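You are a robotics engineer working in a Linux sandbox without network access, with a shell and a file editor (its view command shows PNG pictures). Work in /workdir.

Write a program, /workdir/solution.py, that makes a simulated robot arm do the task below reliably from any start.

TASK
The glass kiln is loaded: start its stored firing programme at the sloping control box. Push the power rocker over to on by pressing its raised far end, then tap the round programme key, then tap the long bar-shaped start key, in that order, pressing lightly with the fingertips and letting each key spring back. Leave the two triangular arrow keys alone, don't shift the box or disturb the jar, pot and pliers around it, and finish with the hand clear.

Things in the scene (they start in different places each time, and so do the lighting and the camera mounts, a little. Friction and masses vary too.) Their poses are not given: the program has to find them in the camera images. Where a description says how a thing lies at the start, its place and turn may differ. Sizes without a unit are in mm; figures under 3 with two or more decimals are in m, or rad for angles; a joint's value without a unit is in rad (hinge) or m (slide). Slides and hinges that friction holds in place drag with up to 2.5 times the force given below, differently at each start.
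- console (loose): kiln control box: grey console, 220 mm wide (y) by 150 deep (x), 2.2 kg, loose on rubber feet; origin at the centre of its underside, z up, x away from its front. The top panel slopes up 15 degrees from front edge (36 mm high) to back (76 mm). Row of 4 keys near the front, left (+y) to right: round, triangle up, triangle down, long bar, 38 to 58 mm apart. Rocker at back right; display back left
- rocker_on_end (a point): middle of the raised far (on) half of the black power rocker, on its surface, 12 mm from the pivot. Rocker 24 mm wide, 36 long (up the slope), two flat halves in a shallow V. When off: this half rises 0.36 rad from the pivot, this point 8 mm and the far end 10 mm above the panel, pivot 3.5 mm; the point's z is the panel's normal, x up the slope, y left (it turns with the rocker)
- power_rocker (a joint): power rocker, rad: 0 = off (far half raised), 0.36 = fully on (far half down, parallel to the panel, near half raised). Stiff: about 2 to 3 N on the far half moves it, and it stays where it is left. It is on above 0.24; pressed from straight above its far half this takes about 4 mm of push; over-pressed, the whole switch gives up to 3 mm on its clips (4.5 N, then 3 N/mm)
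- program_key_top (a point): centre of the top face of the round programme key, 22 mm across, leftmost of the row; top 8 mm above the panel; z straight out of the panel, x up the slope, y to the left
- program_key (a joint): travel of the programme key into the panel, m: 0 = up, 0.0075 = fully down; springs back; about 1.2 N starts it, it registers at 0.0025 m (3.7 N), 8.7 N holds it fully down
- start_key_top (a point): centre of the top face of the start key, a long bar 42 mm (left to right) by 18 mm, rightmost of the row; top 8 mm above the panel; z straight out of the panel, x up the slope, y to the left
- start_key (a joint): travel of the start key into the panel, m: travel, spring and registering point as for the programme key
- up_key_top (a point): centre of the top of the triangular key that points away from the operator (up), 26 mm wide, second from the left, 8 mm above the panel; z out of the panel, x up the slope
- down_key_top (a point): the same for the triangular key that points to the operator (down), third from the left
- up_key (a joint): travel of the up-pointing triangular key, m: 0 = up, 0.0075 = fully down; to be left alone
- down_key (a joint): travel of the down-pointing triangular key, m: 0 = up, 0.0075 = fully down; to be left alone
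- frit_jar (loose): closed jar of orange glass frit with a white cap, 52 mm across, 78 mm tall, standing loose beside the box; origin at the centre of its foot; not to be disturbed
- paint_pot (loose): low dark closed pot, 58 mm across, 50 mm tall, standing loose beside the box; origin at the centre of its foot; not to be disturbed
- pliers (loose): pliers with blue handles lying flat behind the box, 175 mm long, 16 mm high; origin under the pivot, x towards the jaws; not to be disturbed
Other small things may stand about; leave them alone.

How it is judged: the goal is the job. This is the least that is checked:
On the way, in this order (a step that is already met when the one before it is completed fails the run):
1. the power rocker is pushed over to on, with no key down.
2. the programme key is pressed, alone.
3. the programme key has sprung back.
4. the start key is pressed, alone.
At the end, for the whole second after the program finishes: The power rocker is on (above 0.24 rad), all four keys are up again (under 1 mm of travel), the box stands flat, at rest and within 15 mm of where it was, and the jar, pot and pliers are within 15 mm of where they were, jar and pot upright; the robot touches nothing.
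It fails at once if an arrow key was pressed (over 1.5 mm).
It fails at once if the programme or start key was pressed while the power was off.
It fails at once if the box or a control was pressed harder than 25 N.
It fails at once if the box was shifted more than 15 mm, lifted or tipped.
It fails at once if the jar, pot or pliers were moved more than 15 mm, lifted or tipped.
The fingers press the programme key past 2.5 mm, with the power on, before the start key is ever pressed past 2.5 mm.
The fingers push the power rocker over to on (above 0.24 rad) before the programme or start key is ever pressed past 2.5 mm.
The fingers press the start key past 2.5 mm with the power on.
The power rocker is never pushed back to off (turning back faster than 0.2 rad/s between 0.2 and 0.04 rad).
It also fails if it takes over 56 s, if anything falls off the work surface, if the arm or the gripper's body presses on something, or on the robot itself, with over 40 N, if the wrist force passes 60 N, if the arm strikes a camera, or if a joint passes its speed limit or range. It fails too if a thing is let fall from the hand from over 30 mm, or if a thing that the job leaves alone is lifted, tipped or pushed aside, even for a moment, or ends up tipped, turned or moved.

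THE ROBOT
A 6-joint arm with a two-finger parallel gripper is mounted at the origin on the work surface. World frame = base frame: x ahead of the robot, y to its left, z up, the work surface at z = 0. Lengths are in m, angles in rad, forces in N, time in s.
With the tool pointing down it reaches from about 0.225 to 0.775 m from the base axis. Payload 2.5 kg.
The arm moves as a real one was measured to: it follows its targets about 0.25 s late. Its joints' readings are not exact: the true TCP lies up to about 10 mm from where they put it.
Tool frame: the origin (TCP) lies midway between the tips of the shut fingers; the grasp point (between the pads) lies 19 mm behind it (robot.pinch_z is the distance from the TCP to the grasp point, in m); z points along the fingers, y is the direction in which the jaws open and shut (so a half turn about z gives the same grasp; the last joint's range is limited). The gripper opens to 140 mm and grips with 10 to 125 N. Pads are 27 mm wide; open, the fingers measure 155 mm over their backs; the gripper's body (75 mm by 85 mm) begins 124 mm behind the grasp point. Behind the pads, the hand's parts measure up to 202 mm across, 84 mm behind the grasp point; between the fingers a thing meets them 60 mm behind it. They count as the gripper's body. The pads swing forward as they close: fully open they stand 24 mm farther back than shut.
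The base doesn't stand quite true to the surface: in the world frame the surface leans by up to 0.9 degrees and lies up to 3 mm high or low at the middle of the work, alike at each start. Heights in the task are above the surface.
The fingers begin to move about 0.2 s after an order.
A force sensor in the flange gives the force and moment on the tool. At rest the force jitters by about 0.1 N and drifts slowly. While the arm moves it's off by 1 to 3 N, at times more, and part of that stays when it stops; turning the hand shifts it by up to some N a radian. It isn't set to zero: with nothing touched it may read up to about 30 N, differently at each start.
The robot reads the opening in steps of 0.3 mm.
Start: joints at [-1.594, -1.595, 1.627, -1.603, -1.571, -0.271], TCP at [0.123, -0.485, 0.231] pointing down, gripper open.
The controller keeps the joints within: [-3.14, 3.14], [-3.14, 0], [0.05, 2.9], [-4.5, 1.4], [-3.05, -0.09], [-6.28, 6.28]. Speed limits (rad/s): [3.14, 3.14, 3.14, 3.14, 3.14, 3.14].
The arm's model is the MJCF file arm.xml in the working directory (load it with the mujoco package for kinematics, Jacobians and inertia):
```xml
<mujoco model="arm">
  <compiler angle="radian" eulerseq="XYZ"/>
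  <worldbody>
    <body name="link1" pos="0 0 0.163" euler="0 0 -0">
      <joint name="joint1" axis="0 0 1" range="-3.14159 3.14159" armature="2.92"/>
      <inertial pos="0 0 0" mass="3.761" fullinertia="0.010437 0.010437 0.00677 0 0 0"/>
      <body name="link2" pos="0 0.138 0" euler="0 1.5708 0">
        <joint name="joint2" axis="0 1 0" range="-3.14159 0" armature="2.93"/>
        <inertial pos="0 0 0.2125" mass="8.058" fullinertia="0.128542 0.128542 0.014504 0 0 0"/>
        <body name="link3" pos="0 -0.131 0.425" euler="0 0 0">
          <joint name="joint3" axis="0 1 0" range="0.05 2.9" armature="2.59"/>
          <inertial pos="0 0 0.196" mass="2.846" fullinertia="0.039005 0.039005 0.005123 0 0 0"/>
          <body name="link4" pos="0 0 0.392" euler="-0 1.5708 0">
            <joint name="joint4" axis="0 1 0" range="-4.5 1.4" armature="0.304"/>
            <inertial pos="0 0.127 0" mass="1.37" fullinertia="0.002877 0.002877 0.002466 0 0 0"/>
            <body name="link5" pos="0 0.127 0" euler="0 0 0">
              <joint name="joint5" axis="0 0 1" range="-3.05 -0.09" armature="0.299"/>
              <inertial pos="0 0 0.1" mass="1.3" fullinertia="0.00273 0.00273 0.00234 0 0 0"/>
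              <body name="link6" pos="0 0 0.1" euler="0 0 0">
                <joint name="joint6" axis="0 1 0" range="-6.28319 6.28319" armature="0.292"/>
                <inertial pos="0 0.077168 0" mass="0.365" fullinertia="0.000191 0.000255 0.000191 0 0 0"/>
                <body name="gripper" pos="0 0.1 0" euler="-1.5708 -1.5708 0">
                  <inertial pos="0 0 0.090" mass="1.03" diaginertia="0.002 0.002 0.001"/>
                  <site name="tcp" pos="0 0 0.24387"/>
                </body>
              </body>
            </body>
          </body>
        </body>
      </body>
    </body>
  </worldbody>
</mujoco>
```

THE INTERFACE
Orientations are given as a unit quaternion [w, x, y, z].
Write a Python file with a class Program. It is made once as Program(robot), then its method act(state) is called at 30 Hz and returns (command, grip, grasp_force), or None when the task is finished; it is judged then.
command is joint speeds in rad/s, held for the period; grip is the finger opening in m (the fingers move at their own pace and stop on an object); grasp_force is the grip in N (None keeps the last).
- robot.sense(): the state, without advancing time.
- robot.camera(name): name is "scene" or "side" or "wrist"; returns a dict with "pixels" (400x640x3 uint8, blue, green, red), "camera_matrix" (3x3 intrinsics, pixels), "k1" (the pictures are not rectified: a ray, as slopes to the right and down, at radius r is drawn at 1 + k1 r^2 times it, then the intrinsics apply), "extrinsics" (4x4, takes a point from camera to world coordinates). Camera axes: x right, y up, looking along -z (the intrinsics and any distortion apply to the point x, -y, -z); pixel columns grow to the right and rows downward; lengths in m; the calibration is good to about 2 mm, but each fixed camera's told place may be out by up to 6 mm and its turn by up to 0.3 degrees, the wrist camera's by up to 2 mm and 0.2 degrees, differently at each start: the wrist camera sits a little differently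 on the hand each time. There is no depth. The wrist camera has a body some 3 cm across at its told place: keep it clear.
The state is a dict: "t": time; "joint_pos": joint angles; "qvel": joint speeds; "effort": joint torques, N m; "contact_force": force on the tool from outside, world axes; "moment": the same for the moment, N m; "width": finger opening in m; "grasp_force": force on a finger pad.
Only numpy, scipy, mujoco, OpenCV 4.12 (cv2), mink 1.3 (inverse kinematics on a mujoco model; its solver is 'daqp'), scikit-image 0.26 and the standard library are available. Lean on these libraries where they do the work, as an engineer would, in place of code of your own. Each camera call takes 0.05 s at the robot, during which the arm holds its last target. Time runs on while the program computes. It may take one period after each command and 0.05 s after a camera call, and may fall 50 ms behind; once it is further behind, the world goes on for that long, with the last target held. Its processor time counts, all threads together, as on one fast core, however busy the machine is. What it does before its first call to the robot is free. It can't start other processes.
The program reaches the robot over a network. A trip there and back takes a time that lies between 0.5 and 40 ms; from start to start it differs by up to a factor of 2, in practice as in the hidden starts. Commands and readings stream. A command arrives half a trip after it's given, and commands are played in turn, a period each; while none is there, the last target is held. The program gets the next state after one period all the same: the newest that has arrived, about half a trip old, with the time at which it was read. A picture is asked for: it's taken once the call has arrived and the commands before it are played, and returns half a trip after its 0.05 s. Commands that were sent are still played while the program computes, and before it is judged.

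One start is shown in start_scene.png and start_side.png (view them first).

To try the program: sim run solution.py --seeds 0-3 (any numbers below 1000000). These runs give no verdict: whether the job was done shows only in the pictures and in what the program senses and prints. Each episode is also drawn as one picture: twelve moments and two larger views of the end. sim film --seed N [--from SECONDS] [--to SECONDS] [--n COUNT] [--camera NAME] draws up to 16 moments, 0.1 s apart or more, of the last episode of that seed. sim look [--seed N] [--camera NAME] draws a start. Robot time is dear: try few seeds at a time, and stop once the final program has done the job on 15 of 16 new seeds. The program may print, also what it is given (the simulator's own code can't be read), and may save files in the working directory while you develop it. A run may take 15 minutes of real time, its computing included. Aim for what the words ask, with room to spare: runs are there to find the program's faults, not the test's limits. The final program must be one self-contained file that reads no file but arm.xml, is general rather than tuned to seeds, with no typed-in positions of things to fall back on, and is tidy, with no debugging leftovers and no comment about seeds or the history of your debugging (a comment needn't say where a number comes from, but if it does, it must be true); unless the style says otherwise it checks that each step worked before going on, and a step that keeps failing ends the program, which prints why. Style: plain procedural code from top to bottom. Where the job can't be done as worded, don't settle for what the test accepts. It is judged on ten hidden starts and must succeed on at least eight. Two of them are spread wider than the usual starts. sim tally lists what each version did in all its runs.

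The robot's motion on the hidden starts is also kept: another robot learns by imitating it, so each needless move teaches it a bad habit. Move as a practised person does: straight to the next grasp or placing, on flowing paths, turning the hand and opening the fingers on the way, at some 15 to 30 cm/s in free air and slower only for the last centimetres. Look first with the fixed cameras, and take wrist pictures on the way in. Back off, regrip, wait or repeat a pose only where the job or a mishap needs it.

```bash
cd /workdir; ls -la; cat arm.xml | head -5; sim --help; nproc
```

View /workdir/start_scene.png

View /workdir/start_side.png

```text
total 688
drwxr-xr-x  3 agent agent   4096 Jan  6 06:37 .
drwxr-xr-x 23 root  root    4096 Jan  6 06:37 ..
-rw-r--r--  1 agent agent   1910 Jan  1  1970 arm.xml
drwxr-xr-x  2 agent agent   4096 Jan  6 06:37 pics
-rw-r--r--  1 agent agent 323957 Jan  1  1970 start_scene.png
-rw-r--r--  1 agent agent 357005 Jan  1  1970 start_side.png
<mujoco model="arm">
  <compiler angle="radian" eulerseq="XYZ"/>
  <worldbody>
    <body name="link1" pos="0 0 0.163" euler="0 0 -0">
      <joint name="joint1" axis="0 0 1" range="-3.14159 3.14159" armature="2.92"/>
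usage: sim [-h] {run,look,film,tally} ...

positional arguments:
  {run,look,film,tally}

options:
  -h, --help            show this help message and exit
4
```

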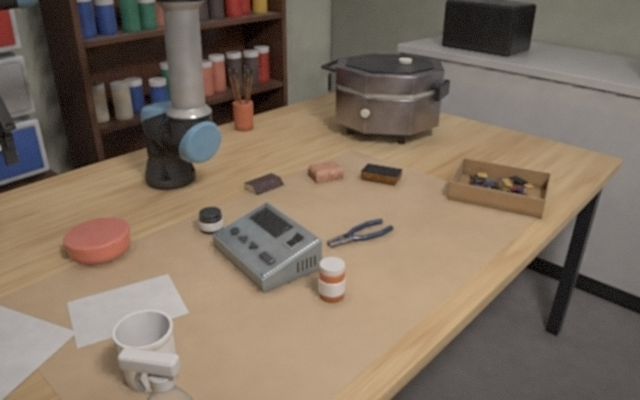

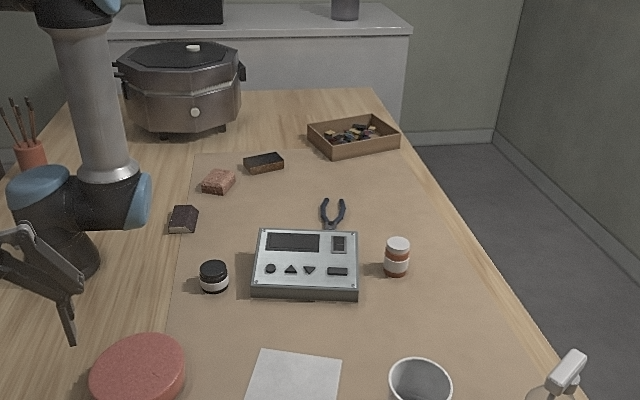

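```bash
cd /workdir; sim run --help; sim look --help; sim film --help; sim tally; ls pics; for s in 1 2 3; do sim look --seed $s; done; sim look --seed 1 --camera wrist; ls pics
```

```text
usage: sim run [-h] [--seeds SEEDS] [--film] program

positional arguments:
  program

options:
  -h, --help     show this help message and exit
  --seeds SEEDS
  --film
usage: sim look [-h] [--seed SEED] [--camera CAMERA]

options:
  -h, --help       show this help message and exit
  --seed SEED
  --camera CAMERA
usage: sim film [-h] [--seed SEED] [--from START] [--to STOP] [--n N]
                [--camera CAMERA]

options:
  -h, --help       show this help message and exit
  --seed SEED
  --from START
  --to STOP
  --n N
  --camera CAMERA
no runs yet
picture: /workdir/pics/look_1.png
picture: /workdir/pics/look_2.png
picture: /workdir/pics/look_3.png
picture: /workdir/pics/look_4.png
look_1.png
look_2.png
look_3.png
look_4.png
```

View /workdir/pics/look_1.png

View /workdir/pics/look_2.png

View /workdir/pics/look_3.png

View /workdir/pics/look_4.png

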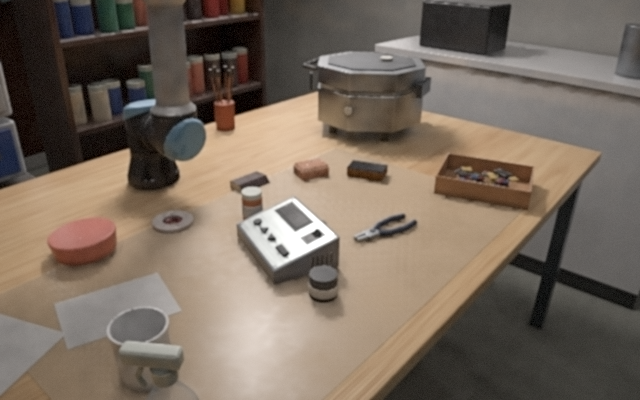

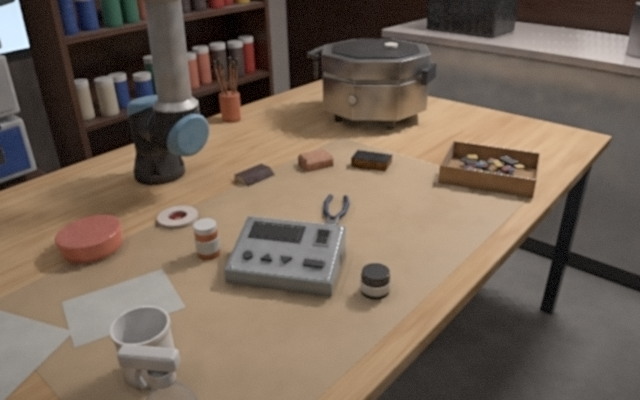

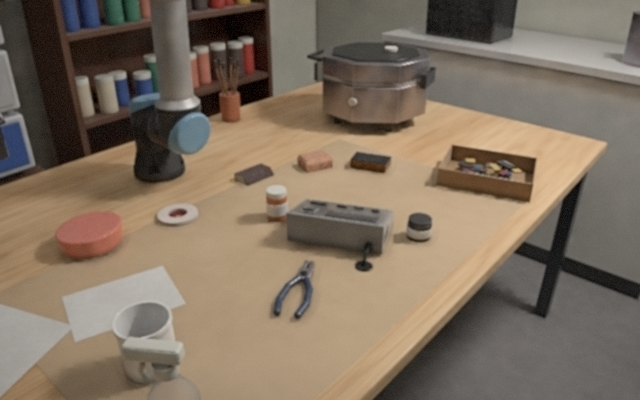

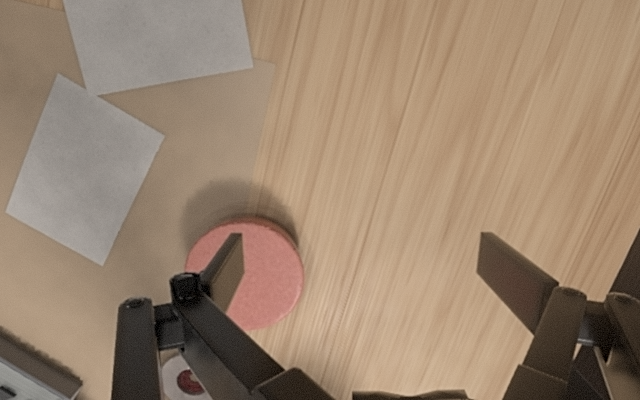

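```bash
cd /workdir; mkdir -p data; cat > grab.py <<'E'
import numpy as np, pickle, time, os
class Program:
    def __init__(s, robot):
        s.r=robot
    def act(s, st):
        d={n:s.r.camera(n) for n in ("scene","side","wrist")}
        d['state']=st
        n=len(os.listdir('/workdir/data'))
        pickle.dump(d,open('/workdir/data/g%d.pkl'%time.time_ns(),'wb'))
        print([a for a in dir(s.r) if not a.startswith('_')], s.r.pinch_z)
        return None
E
time sim run grab.py --seeds 0-11; ls data pics; python -c "
import pickle,glob,numpy as np
np.set_printoptions(precision=4,suppress=True)
for f in sorted(glob.glob('data/*'))[:2]:
  d=pickle.load(open(f,'rb'))
  for n in ('scene','side','wrist'): print(n,{k:v for k,v in d[n].items() if k!='pixels'})
  print(d['state'])
"
```

```text
seed 0: ran (1.57 s)
  peaks (forces smoothed over 0.04 s; joint_speed as a share of its limit): {'wrist_N': 0.03, 'joint_speed': 0.0}
  printed:
    ['MotionError', 'camera', 'pinch_z', 'sense'] 0.0188
seed 1: ran (1.57 s)
  peaks (forces smoothed over 0.04 s; joint_speed as a share of its limit): {'wrist_N': 0.03, 'joint_speed': 0.0}
  printed:
    ['MotionError', 'camera', 'pinch_z', 'sense'] 0.0188
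seed 2: ran (1.57 s)
  peaks (forces smoothed over 0.04 s; joint_speed as a share of its limit): {'wrist_N': 0.03, 'joint_speed': 0.0}
  printed:
    ['MotionError', 'camera', 'pinch_z', 'sense'] 0.0188
seed 3: ran (1.57 s)
  peaks (forces smoothed over 0.04 s; joint_speed as a share of its limit): {'wrist_N': 0.03, 'joint_speed': 0.0}
  printed:
    ['MotionError', 'camera', 'pinch_z', 'sense'] 0.0188
seed 4: ran (1.57 s)
  peaks (forces smoothed over 0.04 s; joint_speed as a share of its limit): {'wrist_N': 0.03, 'joint_speed': 0.0}
  printed:
    ['MotionError', 'camera', 'pinch_z', 'sense'] 0.0188
seed 5: ran (1.55 s)
  peaks (forces smoothed over 0.04 s; joint_speed as a share of its limit): {'wrist_N': 0.03, 'joint_speed': 0.0}
  printed:
    ['MotionError', 'camera', 'pinch_z', 'sense'] 0.0188
seed 6: ran (1.57 s)
  peaks (forces smoothed over 0.04 s; joint_speed as a share of its limit): {'wrist_N': 0.03, 'joint_speed': 0.0}
  printed:
    ['MotionError', 'camera', 'pinch_z', 'sense'] 0.0188
seed 7: ran (1.57 s)
  peaks (forces smoothed over 0.04 s; joint_speed as a share of its limit): {'wrist_N': 0.03, 'joint_speed': 0.0}
  printed:
    ['MotionError', 'camera', 'pinch_z', 'sense'] 0.0188
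seed 8: ran (1.57 s)
  peaks (forces smoothed over 0.04 s; joint_speed as a share of its limit): {'wrist_N': 0.03, 'joint_speed': 0.0}
  printed:
    ['MotionError', 'camera', 'pinch_z', 'sense'] 0.0188
seed 9: ran (1.53 s)
  peaks (forces smoothed over 0.04 s; joint_speed as a share of its limit): {'wrist_N': 0.03, 'joint_speed': 0.0}
  printed:
    ['MotionError', 'camera', 'pinch_z', 'sense'] 0.0188
seed 10: ran (1.57 s)
  peaks (forces smoothed over 0.04 s; joint_speed as a share of its limit): {'wrist_N': 0.03, 'joint_speed': 0.0}
  printed:
    ['MotionError', 'camera', 'pinch_z', 'sense'] 0.0188
seed 11: ran (1.53 s)
  peaks (forces smoothed over 0.04 s; joint_speed as a share of its limit): {'wrist_N': 0.03, 'joint_speed': 0.0}
  printed:
    ['MotionError', 'camera', 'pinch_z', 'sense'] 0.0188
12 run
data:
g1799217470273414399.pkl
g1799217470321274533.pkl
g1799217470467126917.pkl
g1799217471131975213.pkl
g1799217475373350116.pkl
g1799217475487726008.pkl
g1799217475540369636.pkl
g1799217476369049609.pkl
g1799217480028605206.pkl
g1799217480192419923.pkl
g1799217480195556485.pkl
g1799217481463953313.pkl

pics:
look_1.png
look_2.png
look_3.png
look_4.png
scene {'camera_matrix': array([[519.018 ,   0.    , 315.3   ],
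       [  0.    , 519.018 , 209.7578],
       [  0.    ,   0.    ,   1.    ]]), 'k1': -0.0982168599121951, 'extrinsics': array([[ 0.752 , -0.3243,  0.5738,  1.2619],
       [ 0.6591,  0.3685, -0.6556, -0.7409],
       [ 0.0012,  0.8712,  0.4909,  0.6454],
       [ 0.    ,  0.    ,  0.    ,  1.    ]])}
side {'camera_matrix': array([[493.6685,   0.    , 311.752 ],
       [  0.    , 493.6685, 204.3537],
       [  0.    ,   0.    ,   1.    ]]), 'k1': 0.026912501596543428, 'extrinsics': array([[ 0.9839,  0.0793, -0.1599,  0.3878],
       [-0.1775,  0.5299, -0.8292, -0.8832],
       [ 0.019 ,  0.8443,  0.5355,  0.6792],
       [ 0.    ,  0.    ,  0.    ,  1.    ]])}
wrist {'camera_matrix': array([[360.5744,   0.    , 321.8461],
       [  0.    , 360.5744, 198.8465],
       [  0.    ,   0.    ,   1.    ]]), 'k1': -0.05100898949669599, 'extrinsics': array([[-0.9697,  0.2368,  0.0601,  0.1673],
       [-0.2443, -0.9391, -0.2416, -0.5607],
       [-0.0008, -0.249 ,  0.9685,  0.454 ],
       [ 0.    ,  0.    ,  0.    ,  1.    ]])}
{'t': 0.0, 'joint_pos': array([-1.5943, -1.5945,  1.6272, -1.6035, -1.5708, -0.2713]), 'qvel': array([-0.0017,  0.0012, -0.0001,  0.0019, -0.0005, -0.0014]), 'effort': array([ -0.1979, -22.9104, -23.6968,  -2.626 ,   0.0162,  -0.0071]), 'contact_force': array([ 8.6188, -0.1307,  0.6172]), 'moment': array([-0.0125, -0.1098,  0.075 ]), 'grasp_force': 0.0, 'width': 0.13999999999999999}
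scene {'camera_matrix': array([[519.018 ,   0.    , 315.3   ],
       [  0.    , 519.018 , 209.7578],
       [  0.    ,   0.    ,   1.    ]]), 'k1': -0.0982168599121951, 'extrinsics': array([[ 0.7526, -0.3125,  0.5796,  1.2627],
       [ 0.6583,  0.3778, -0.6511, -0.7255],
       [-0.0155,  0.8715,  0.4901,  0.6441],
       [ 0.    ,  0.    ,  0.    ,  1.    ]])}
side {'camera_matrix': array([[493.6685,   0.    , 311.752 ],
       [  0.    , 493.6685, 204.3537],
       [  0.    ,   0.    ,   1.    ]]), 'k1': 0.026912501596543428, 'extrinsics': array([[ 0.9831,  0.0847, -0.162 ,  0.4038],
       [-0.1816,  0.5548, -0.8119, -0.8888],
       [ 0.0211,  0.8276,  0.5608,  0.7148],
       [ 0.    ,  0.    ,  0.    ,  1.    ]])}
wrist {'camera_matrix': array([[360.5744,   0.    , 321.8461],
       [  0.    , 360.5744, 198.8465],
       [  0.    ,   0.    ,   1.    ]]), 'k1': -0.05100898949669599, 'extrinsics': array([[-0.9697,  0.2368,  0.0601,  0.1673],
       [-0.2443, -0.9391, -0.2416, -0.5607],
       [-0.0008, -0.249 ,  0.9685,  0.454 ],
       [ 0.    ,  0.    ,  0.    ,  1.    ]])}
{'t': 0.0, 'joint_pos': array([-1.5943, -1.5945,  1.6272, -1.6035, -1.5708, -0.2713]), 'qvel': array([-0.0013, -0.001 ,  0.0012,  0.0014,  0.0014, -0.002 ]), 'effort': array([ -0.1567, -22.8374, -23.6857,  -2.6813,  -0.0071,  -0.0355]), 'contact_force': array([ -0.7031,  -6.749 , -26.3737]), 'moment': array([ 0.1149, -0.4058,  0.1018]), 'grasp_force': 0.0, 'width': 0.13999999999999999}

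real	0m15.349s
user	0m0.026s
sys	0m0.004s
```

```bash
cd /workdir; python -c "
import pickle,glob,numpy as np,cv2
fs=sorted(glob.glob('data/g*'))
D=[pickle.load(open(f,'rb')) for f in fs]
rows=[]
for d in D:
  rows.append(np.hstack([d['scene']['pixels'][140:340,140:460],d['side']['pixels'][170:370,140:460]]))
im=np.vstack([np.hstack(rows[i:i+2]) for i in range(0,12,2)])
cv2.imwrite('pics/m.png',cv2.resize(im,None,fx=1.4,fy=1.4,interpolation=cv2.INTER_CUBIC))
"
```

View /workdir/pics/m.png

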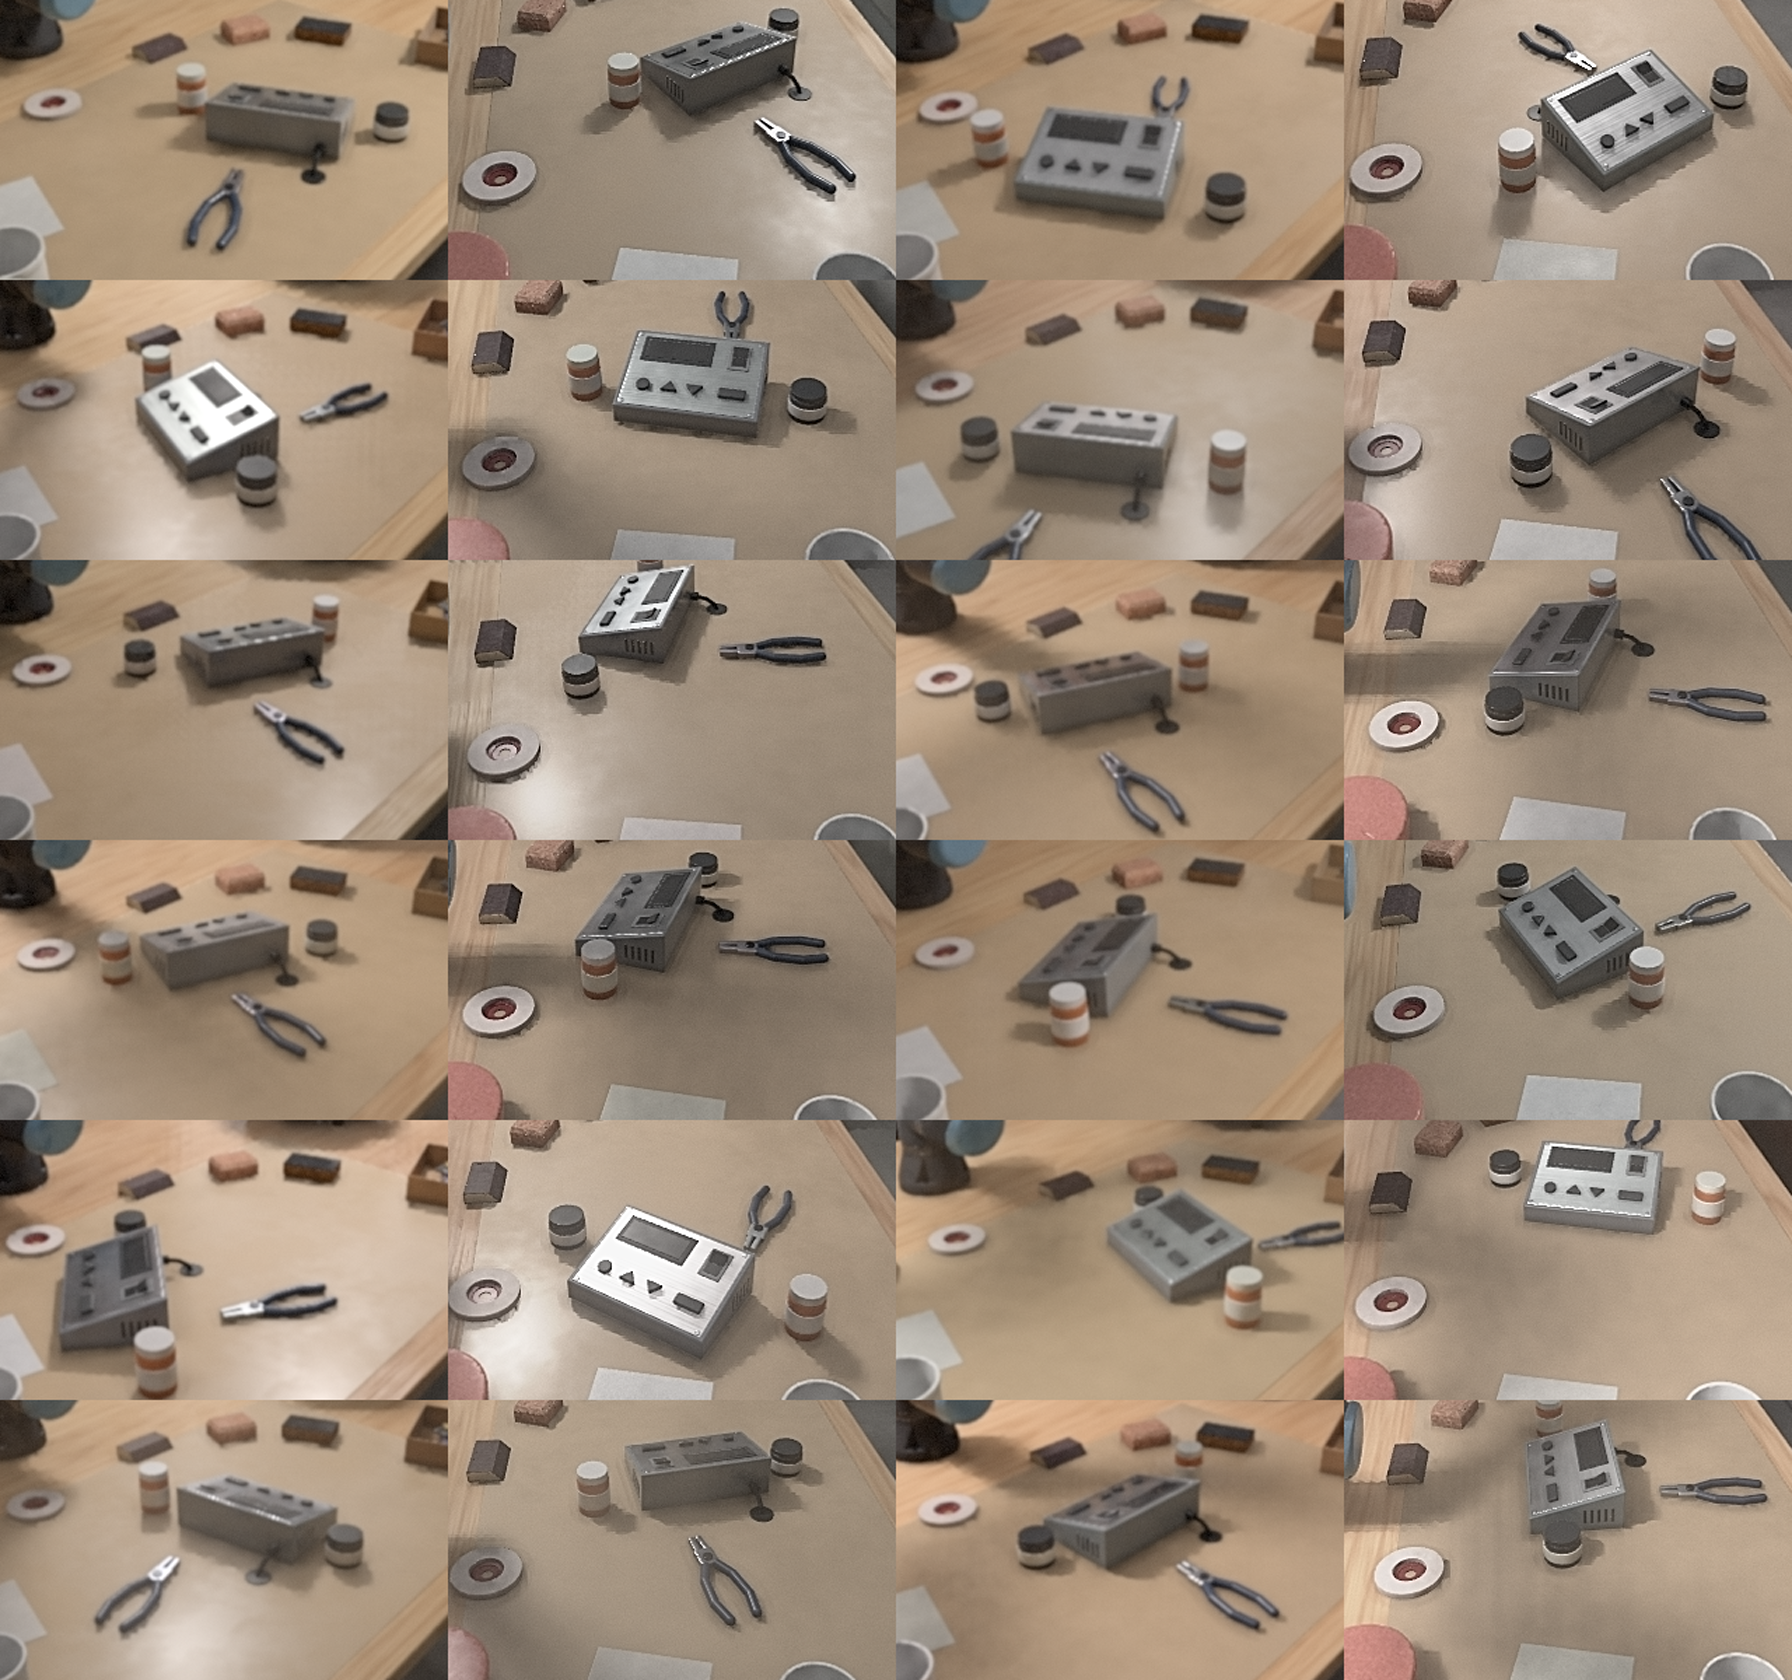

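```bash
cd /workdir; cat > explore.py <<'E'
import numpy as np, pickle, time, mujoco, mink
from scipy.spatial.transform import Rotation as Rot
DT=1/30
class Program:
    def __init__(s, robot):
        s.r=robot; s.m=mujoco.MjModel.from_xml_path('arm.xml'); s.c=mink.Configuration(s.m); s.g=None; s.log=[]; s.pics=[]
    def ik(s,p,R,q):
        t=mink.FrameTask('tcp','site',1,1); t.set_target(mink.SE3.from_rotation_and_translation(mink.SO3.from_matrix(R),np.array(p)))
        s.c.update(q)
        for i in range(60): s.c.integrate_inplace(mink.solve_ik(s.c,[t],1,'daqp',1e-4,limits=[])*.3,1)
        return s.c.q.copy()
    def pic(s,n='wrist'):
        a=s.r.sense(); d=s.r.camera(n); d['before']=a; d['after']=s.r.sense(); d['name']=n; s.pics.append(d)
    def go(s,q1,T,pics=()):
        q0=s.q.copy(); n=int(T*30)
        for i in range(1,n+1):
            u=i/n; q=q0+(q1-q0)*(10*u**3-15*u**4+6*u**5); v=(q-s.q)/DT; s.q=q
            yield v
            if i in pics: s.pic()
    def wait(s,n):
        for i in range(n): yield np.zeros(6)
    def run(s):
        s.q=s.st['joint_pos'].copy(); s.pic('scene'); s.pic('side')
        s.c.update(s.q); T=s.c.get_transform_frame_to_world('tcp','site').as_matrix()
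        s.pic(); print(np.round(T,3)); print(np.round(np.linalg.inv(T)@s.pics[-1]['extrinsics'],4))
        R=Rot.from_euler('z',1.5).as_matrix()@T[:3,:3]
        q=s.ik([.48,0,.2],R,s.q+[1.3,0,0,0,0,0])
        yield from s.go(q,2.6,(45,55,65)); yield from s.wait(20); s.pic()
        q=s.ik([.5,0,.12],R,q)
        yield from s.go(q,.7); yield from s.wait(20); s.pic()
        q=s.ik([.5,0,.125],R,q)
        yield from s.go(q,.04); yield from s.wait(20)
        pickle.dump((s.log,s.pics),open('data/e%d.pkl'%time.time_ns(),'wb'))
    def act(s, st):
        s.st=st
        if s.g is None: s.g=s.run()
        v=next(s.g,None)
        if v is None: return None
        s.log.append((st,s.q.copy()))
        return v,0.0,40
E
sim run explore.py --seeds 1; ls pics; python -c "
import pickle,glob,numpy as np,cv2
log,P=pickle.load(open(sorted(glob.glob('data/e*'))[-1],'rb'))
ims=[p['pixels'] for p in P[2:]]
cv2.imwrite('pics/m.png',np.vstack([np.hstack(ims[i:i+2]) for i in (0,2,4)]))
cv2.imwrite('pics/m2.png',cv2.resize(ims[-1],None,fx=2.5,fy=2.5,interpolation=cv2.INTER_CUBIC))
for p in P: print(p['before']['t'],p['after']['t'])
"
```

View /workdir/pics/m.png

View /workdir/pics/m2.png

```text
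seed 1: ran (7.4 s)
  peaks (forces smoothed over 0.04 s; joint_speed as a share of its limit): {'wrist_N': 2.16, 'joint_speed': 0.29}
  printed:
    [[ 0.245 -0.969 -0.     0.123]
     [-0.969 -0.245  0.    -0.485]
     [-0.     0.    -1.     0.231]
     [ 0.     0.     0.     1.   ]]
    [[-1.000e-03  9.685e-01  2.490e-01  8.460e-02]
     [ 1.000e+00  8.000e-04  1.000e-03 -2.460e-02]
     [ 8.000e-04  2.490e-01 -9.685e-01 -2.229e-01]
     [ 0.000e+00  0.000e+00  0.000e+00  1.000e+00]]
seed 1 drawn, picture: /workdir/pics/film_13_1.png
1 run
film_13_1.png
look_1.png
look_2.png
look_3.png
look_4.png
m.png
0.0 0.075
0.075 0.1667
0.1667 0.25
1.75 1.8417
2.175 2.2667
2.6 2.7
3.8 3.9
5.2667 5.3583
```

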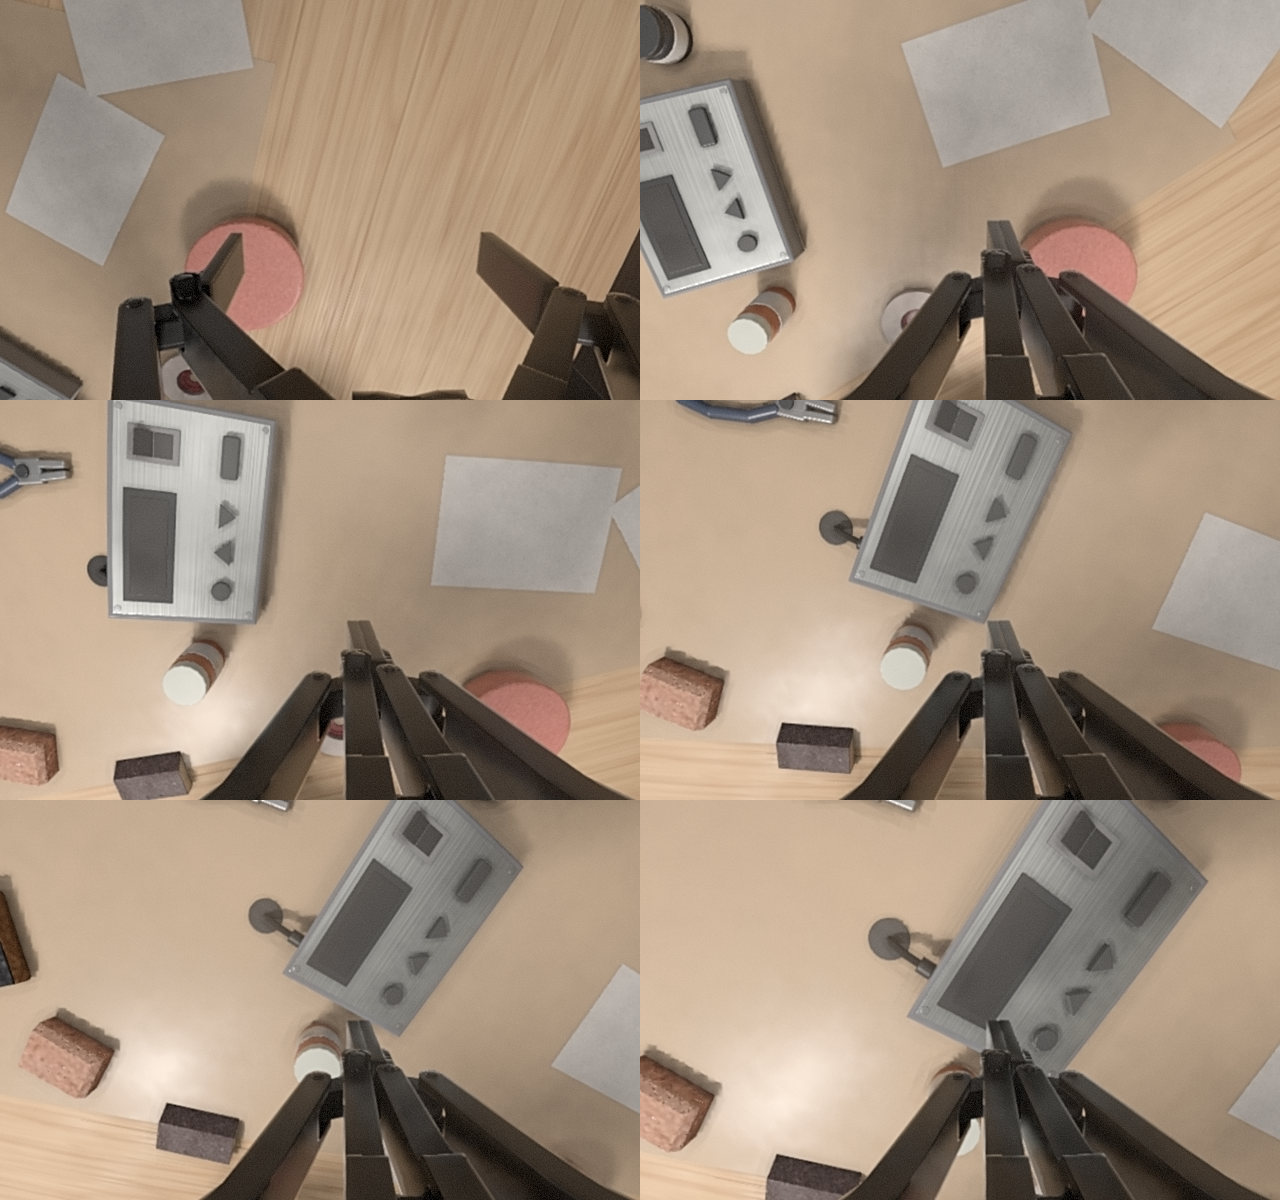

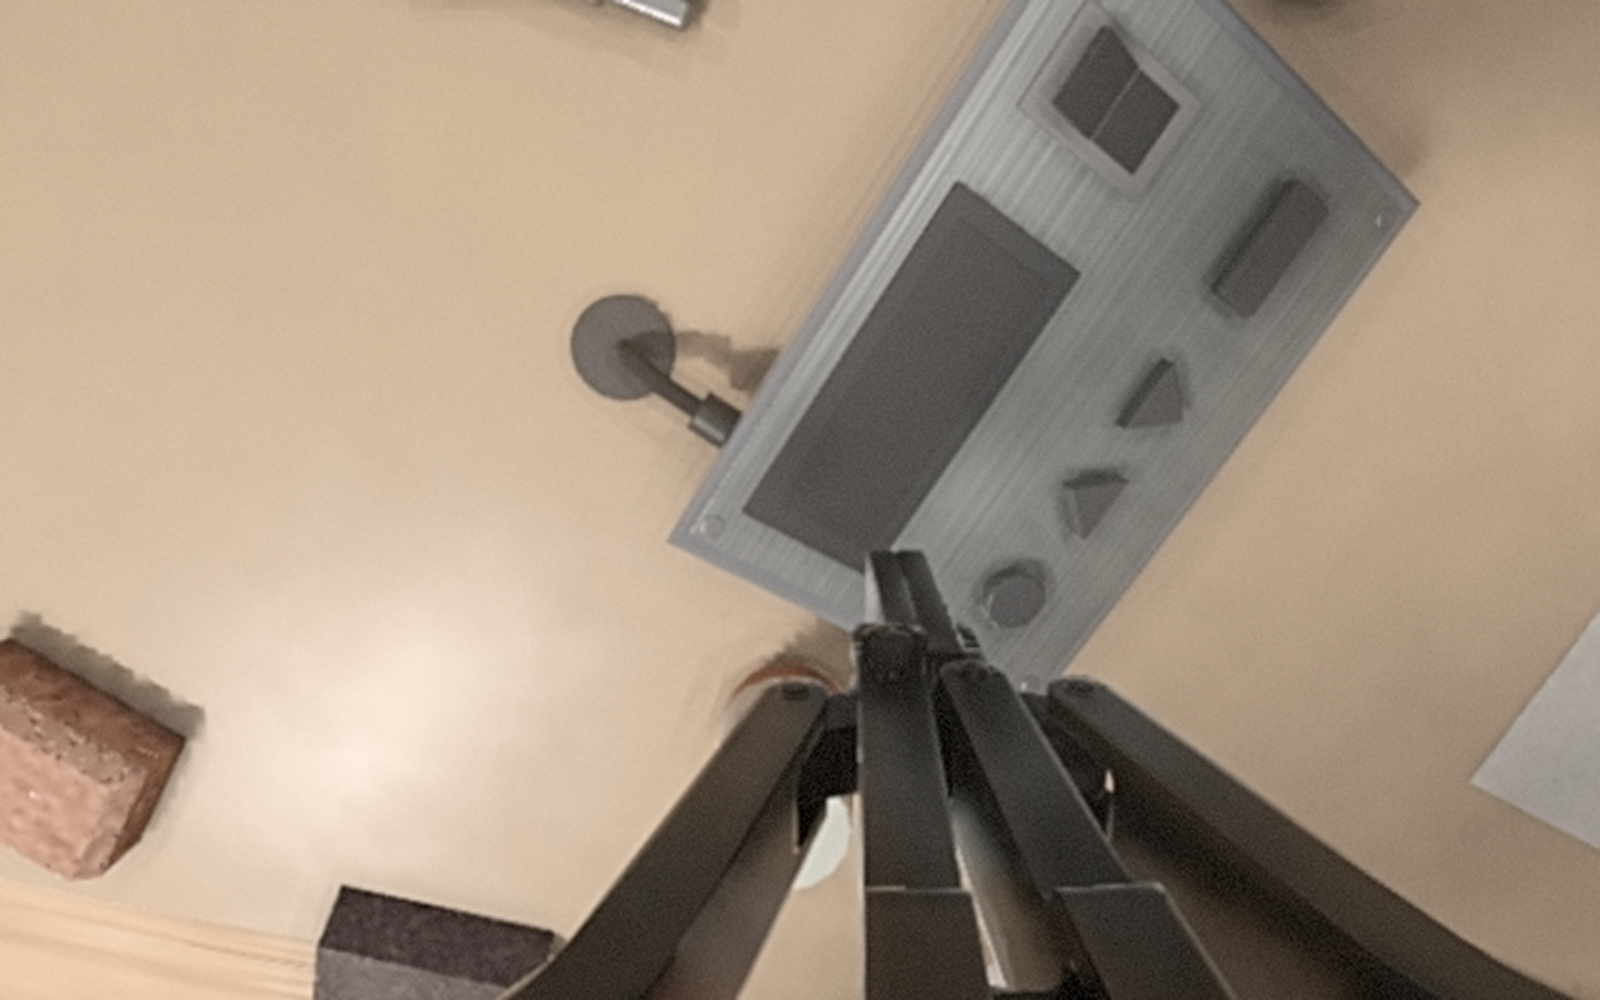

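```bash
cd /workdir; cat > an.py <<'E'
import pickle,glob,numpy as np,cv2,mujoco
from scipy.optimize import least_squares
np.set_printoptions(precision=4,suppress=True,linewidth=160)
log,P=pickle.load(open(sorted(glob.glob('data/e*'))[-1],'rb'))
m=mujoco.MjModel.from_xml_path('arm.xml');d=mujoco.MjData(m)
def fk(q):
    d.qpos[:]=q;mujoco.mj_kinematics(m,d);T=np.eye(4);T[:3,3]=d.site_xpos[0];T[:3,:3]=d.site_xmat[0].reshape(3,3);return T
for s,q in log[::1]:
    if s['t']>3.7 or int(s['t']*30)%5==0: print('%.3f'%s['t'],fk(q)[:3,3]*1000,fk(s['joint_pos'])[:3,3]*1000,s['contact_force'].round(1),round(s['width'],4))
for p in P[2:]:
    print((np.linalg.inv(fk(p['after']['joint_pos']))@p['extrinsics'])[:3,3],(np.linalg.inv(fk(p['before']['joint_pos']))@p['extrinsics'])[:3,3])
E
python an.py; python -c "
import pickle,glob,numpy as np,cv2
log,P=pickle.load(open(sorted(glob.glob('data/e*'))[-1],'rb'))
cv2.imwrite('pics/m2.png',cv2.resize(P[4]['pixels'][0:240,80:300],None,fx=6,fy=6,interpolation=cv2.INTER_CUBIC))"
```

View /workdir/pics/m2.png

```text
0.000 [ 122.6549 -484.7297  231.1921] [ 122.6417 -484.7334  231.1927] [  2.8 -17.3  -7.9] 0.14
0.350 [ 123.4348 -484.5077  231.1542] [ 122.6417 -484.7334  231.1927] [  2.8 -17.2  -7.8] 0.14
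0.517 [ 130.7786 -482.3501  230.7969] [ 122.8468 -484.6866  231.1973] [  2.4 -17.3  -8.1] 0.1358
0.683 [ 149.9708 -476.1242  229.8538] [ 125.6764 -483.8666  231.0299] [  2.6 -17.1  -8.6] 0.0949
0.850 [ 182.8677 -463.3867  228.2005] [ 136.0247 -480.7453  230.5092] [  1.9 -17.7  -8. ] 0.0532
1.017 [ 228.068  -441.2365  225.8317] [ 157.8219 -473.3405  229.4246] [  2.5 -17.9  -7.4] 0.0115
1.183 [ 281.3222 -407.0688  222.8378] [ 192.4036 -459.2059  227.6674] [  1.7 -17.3  -8.4] 0.0
1.350 [ 336.4351 -359.8658  219.382 ] [ 238.1448 -435.5276  225.2361] [  3.2 -17.   -7.4] 0.0
1.517 [ 386.7789 -301.2821  215.6774] [ 290.7448 -399.9606  222.1809] [  4.2 -17.1  -7.5] 0.0
1.683 [ 427.1026 -235.8184  211.9638] [ 344.2533 -351.9827  218.8066] [  4.2 -15.4  -8. ] 0.0
2.008 [ 462.6255 -144.8662  207.2061] [ 422.0011 -245.5456  212.5346] [  5.  -14.1  -8.5] 0.0
2.175 [474.6428 -89.1037 204.4097] [ 445.4881 -195.5403  209.7845] [  6.7 -11.6  -8.2] 0.0
2.500 [479.9493 -33.2144 201.6431] [ 472.0614 -104.2973  205.1737] [  5.3 -11.4  -7.9] 0.0
2.533 [480.1196 -27.6035 201.3658] [473.4411 -96.576  204.7798] [  4.3 -10.8  -7.7] 0.0
3.000 [480.0112  -0.3411 200.0169] [480.247  -19.5659 200.9807] [  3.6 -10.8  -8. ] 0.0
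3.033 [480.0034  -0.1031 200.0051] [480.261  -16.5947 200.8346] [  4.7 -10.5  -8. ] 0.0
3.167 [480.  -0. 200.] [480.1818  -7.4919 200.3805] [  4.  -10.4  -7.9] 0.0
3.500 [480.  -0. 200.] [480.0196  -0.5944 200.0367] [  4.1 -10.3  -8. ] 0.0
3.533 [480.  -0. 200.] [480.011   -0.4494 200.0258] [  3.9 -10.4  -7.9] 0.0
3.667 [480.  -0. 200.] [480.0004  -0.1525 200.0056] [  4.1 -10.3  -8.1] 0.0
3.733 [480.  -0. 200.] [480.0128  -0.0927 200.0138] [  4.1 -10.5  -8.1] 0.0
3.767 [480.  -0. 200.] [480.0027  -0.071  200.0021] [  4.1 -10.3  -8.3] 0.0
3.800 [480.0283  -0.0026 199.9198] [480.0027  -0.0537 200.0021] [  4.3 -10.4  -8.1] 0.0
3.933 [480.2095  -0.0194 199.4051] [480.0018  -0.0247 200.0029] [  4.  -10.3  -8. ] 0.0
3.967 [480.6512  -0.0595 198.1425] [479.9978  -0.0062 200.0017] [  4.4 -10.4  -8.1] 0.0
4.000 [481.4122  -0.1262 195.9375] [479.9934  -0.0107 199.9959] [  4.2 -10.2  -8.1] 0.0
4.033 [482.5062  -0.2167 192.7009] [480.0022  -0.0075 199.9974] [  4.2 -10.6  -8.1] 0.0
4.067 [483.9061  -0.3223 188.4343] [480.0173  -0.0062 199.9669] [  4.4 -10.2  -7.9] 0.0
4.100 [485.5533  -0.4307 183.2173] [480.0741  -0.0169 199.8744] [  3.9 -10.3  -8.2] 0.0
4.133 [487.3674  -0.5276 177.1936] [480.2058  -0.0264 199.6042] [  4.1 -10.4  -7.8] 0.0
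4.167 [489.2576  -0.5998 170.5576] [480.4402  -0.0484 199.0406] [  3.7 -10.3  -7.6] 0.0
4.200 [491.1339  -0.6371 163.5404] [480.829   -0.0921 198.0684] [  3.8 -10.7  -7.3] 0.0
4.233 [492.9158  -0.6346 156.395 ] [481.3643  -0.1421 196.5144] [  4.  -10.8  -7.3] 0.0
4.267 [494.5393  -0.5926 149.3818] [482.1364  -0.2055 194.3464] [  4.1 -10.6  -6.8] 0.0
4.300 [495.96    -0.5173 142.7533] [483.1198  -0.2934 191.6114] [  4.1 -10.3  -6.9] 0.0
4.333 [497.1536  -0.4194 136.7396] [484.2732  -0.3872 188.1588] [  3.6 -10.6  -6.4] 0.0
4.367 [498.1138  -0.3121 131.5336] [485.5737  -0.4714 184.0375] [  4.4 -10.8  -5.8] 0.0
4.400 [498.8485  -0.2088 127.2776] [486.9923  -0.5426 179.3315] [  3.8 -10.3  -6.2] 0.0
4.433 [499.3755  -0.1212 124.05  ] [488.479   -0.6122 174.1573] [  4.1 -10.7  -6.9] 0.0
4.467 [499.7196  -0.057  121.8517] [489.9658  -0.6501 168.6221] [  4.1 -10.3  -7.7] 0.0
4.500 [499.9111  -0.0185 120.593 ] [491.4149  -0.6629 162.9167] [  4.3 -10.   -6.9] 0.0
4.533 [499.9881  -0.0025 120.0799] [492.7726  -0.6533 157.1993] [  4.6 -10.3  -7.7] 0.0
4.567 [500.   0. 120.] [494.0086  -0.6129 151.6462] [  4.9 -10.5  -7.9] 0.0
4.600 [500.   0. 120.] [495.0999  -0.5534 146.4184] [  4.9 -10.8  -7.7] 0.0
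4.633 [500.   0. 120.] [496.0431  -0.4863 141.6617] [  5.4 -10.3  -8.4] 0.0
4.667 [500.   0. 120.] [496.8197  -0.4068 137.4618] [  4.6 -10.8  -9. ] 0.0
4.700 [500.   0. 120.] [497.4552  -0.3286 133.8817] [  4.5 -11.1  -9. ] 0.0
4.733 [500.   0. 120.] [497.9851  -0.2577 130.9354] [  4.5 -10.4  -8.1] 0.0
4.767 [500.   0. 120.] [498.4067  -0.2023 128.5468] [  4.3 -10.3  -8.2] 0.0
4.800 [500.   0. 120.] [498.7459  -0.1578 126.7016] [  4.3 -10.2  -7.9] 0.0
4.833 [500.   0. 120.] [499.0307  -0.1295 125.1926] [  4.2 -10.3  -7.9] 0.0
4.867 [500.   0. 120.] [499.2823  -0.1038 124.0406] [  4.4 -10.5  -8. ] 0.0
4.900 [500.   0. 120.] [499.4221  -0.0769 123.092 ] [  4.  -10.4  -7.7] 0.0
4.933 [500.   0. 120.] [499.5445  -0.057  122.3594] [  3.9 -10.5  -7.9] 0.0
4.967 [500.   0. 120.] [499.641   -0.0359 121.8043] [  3.9 -10.9  -8. ] 0.0
5.000 [500.   0. 120.] [499.7272  -0.0343 121.3871] [  3.8 -10.9  -7.7] 0.0
5.033 [500.   0. 120.] [499.7924  -0.0301 121.0565] [  4.  -10.6  -7.7] 0.0
5.067 [500.   0. 120.] [499.8376  -0.0247 120.8074] [  4.  -10.7  -7.7] 0.0
5.100 [500.   0. 120.] [499.8767  -0.0176 120.617 ] [  4.1 -10.2  -8. ] 0.0
5.133 [500.   0. 120.] [499.906   -0.0035 120.466 ] [  4.3 -10.3  -7.6] 0.0
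5.167 [500.   0. 120.] [499.9316  -0.0149 120.3613] [  4.  -10.3  -7.7] 0.0
5.200 [500.   0. 120.] [499.9477  -0.0074 120.2767] [  4.1 -10.3  -7.7] 0.0
5.233 [500.   0. 120.] [499.9543  -0.0092 120.2046] [  4.1 -10.1  -7.5] 0.0
5.267 [500.   0. 125.] [499.9725  -0.0083 120.1618] [  4.  -10.1  -7.6] 0.0
5.392 [500.   0. 125.] [499.9901  -0.0054 120.0547] [  4.  -10.3  -7.6] 0.0
5.425 [500.   0. 125.] [499.9918  -0.0016 120.0412] [  4.1 -10.3  -7.6] 0.0
5.458 [500.   0. 125.] [499.9914   0.0045 120.0354] [  4.1 -10.3  -7.7] 0.0
5.492 [500.   0. 125.] [499.9078   0.0218 120.1753] [  4.2 -10.3  -8.2] 0.0
5.525 [500.   0. 125.] [499.9037   0.0169 120.6561] [  4.3 -10.4  -7.7] 0.0
5.558 [500.   0. 125.] [499.9468   0.0109 121.3159] [  4.6 -10.4  -7.6] 0.0
5.592 [500.   0. 125.] [499.9826   0.0009 121.9716] [  4.1 -10.2  -7.9] 0.0
5.625 [500.   0. 125.] [500.0104  -0.0025 122.5622] [  3.8 -10.2  -7.8] 0.0
5.658 [500.   0. 125.] [500.0262  -0.0112 123.0637] [  3.8 -10.4  -7.8] 0.0
5.692 [500.   0. 125.] [500.0292  -0.0017 123.4704] [  3.8 -10.5  -7.9] 0.0
5.725 [500.   0. 125.] [500.0259  -0.0154 123.8052] [  3.8 -10.4  -7.9] 0.0
5.758 [500.   0. 125.] [500.0343  -0.0134 124.0722] [  3.8 -10.3  -8. ] 0.0
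5.792 [500.   0. 125.] [500.0293  -0.012  124.2796] [  3.9 -10.6  -8.1] 0.0
5.825 [500.   0. 125.] [500.022   -0.004  124.4395] [  4.  -10.8  -7.8] 0.0
5.858 [500.   0. 125.] [500.0188  -0.0091 124.569 ] [  4.  -10.6  -8.1] 0.0
5.892 [500.   0. 125.] [500.0151  -0.0064 124.6728] [  3.8 -10.5  -8.1] 0.0
5.925 [500.   0. 125.] [500.0186  -0.0091 124.7449] [  3.8 -10.4  -8.1] 0.0
5.958 [500.   0. 125.] [500.0342  -0.0074 124.8128] [  3.9 -10.4  -8. ] 0.0
5.992 [500.   0. 125.] [500.0129  -0.0015 124.8461] [  3.5 -10.5  -8. ] 0.0
6.025 [500.   0. 125.] [500.0066  -0.0057 124.8856] [  3.8 -10.5  -8.2] 0.0
[ 0.0846 -0.0246 -0.2229] [ 0.0846 -0.0246 -0.2229]
[ 0.0839  0.0027 -0.2239] [ 0.084  -0.0473 -0.2219]
[ 0.0834 -0.0031 -0.2237] [ 0.0848 -0.0426 -0.2221]
[ 0.0835 -0.0094 -0.2235] [ 0.0851 -0.0361 -0.2224]
[ 0.0846 -0.0246 -0.2229] [ 0.0846 -0.0246 -0.2229]
[ 0.0846 -0.0246 -0.2229] [ 0.0846 -0.0246 -0.2228]
```

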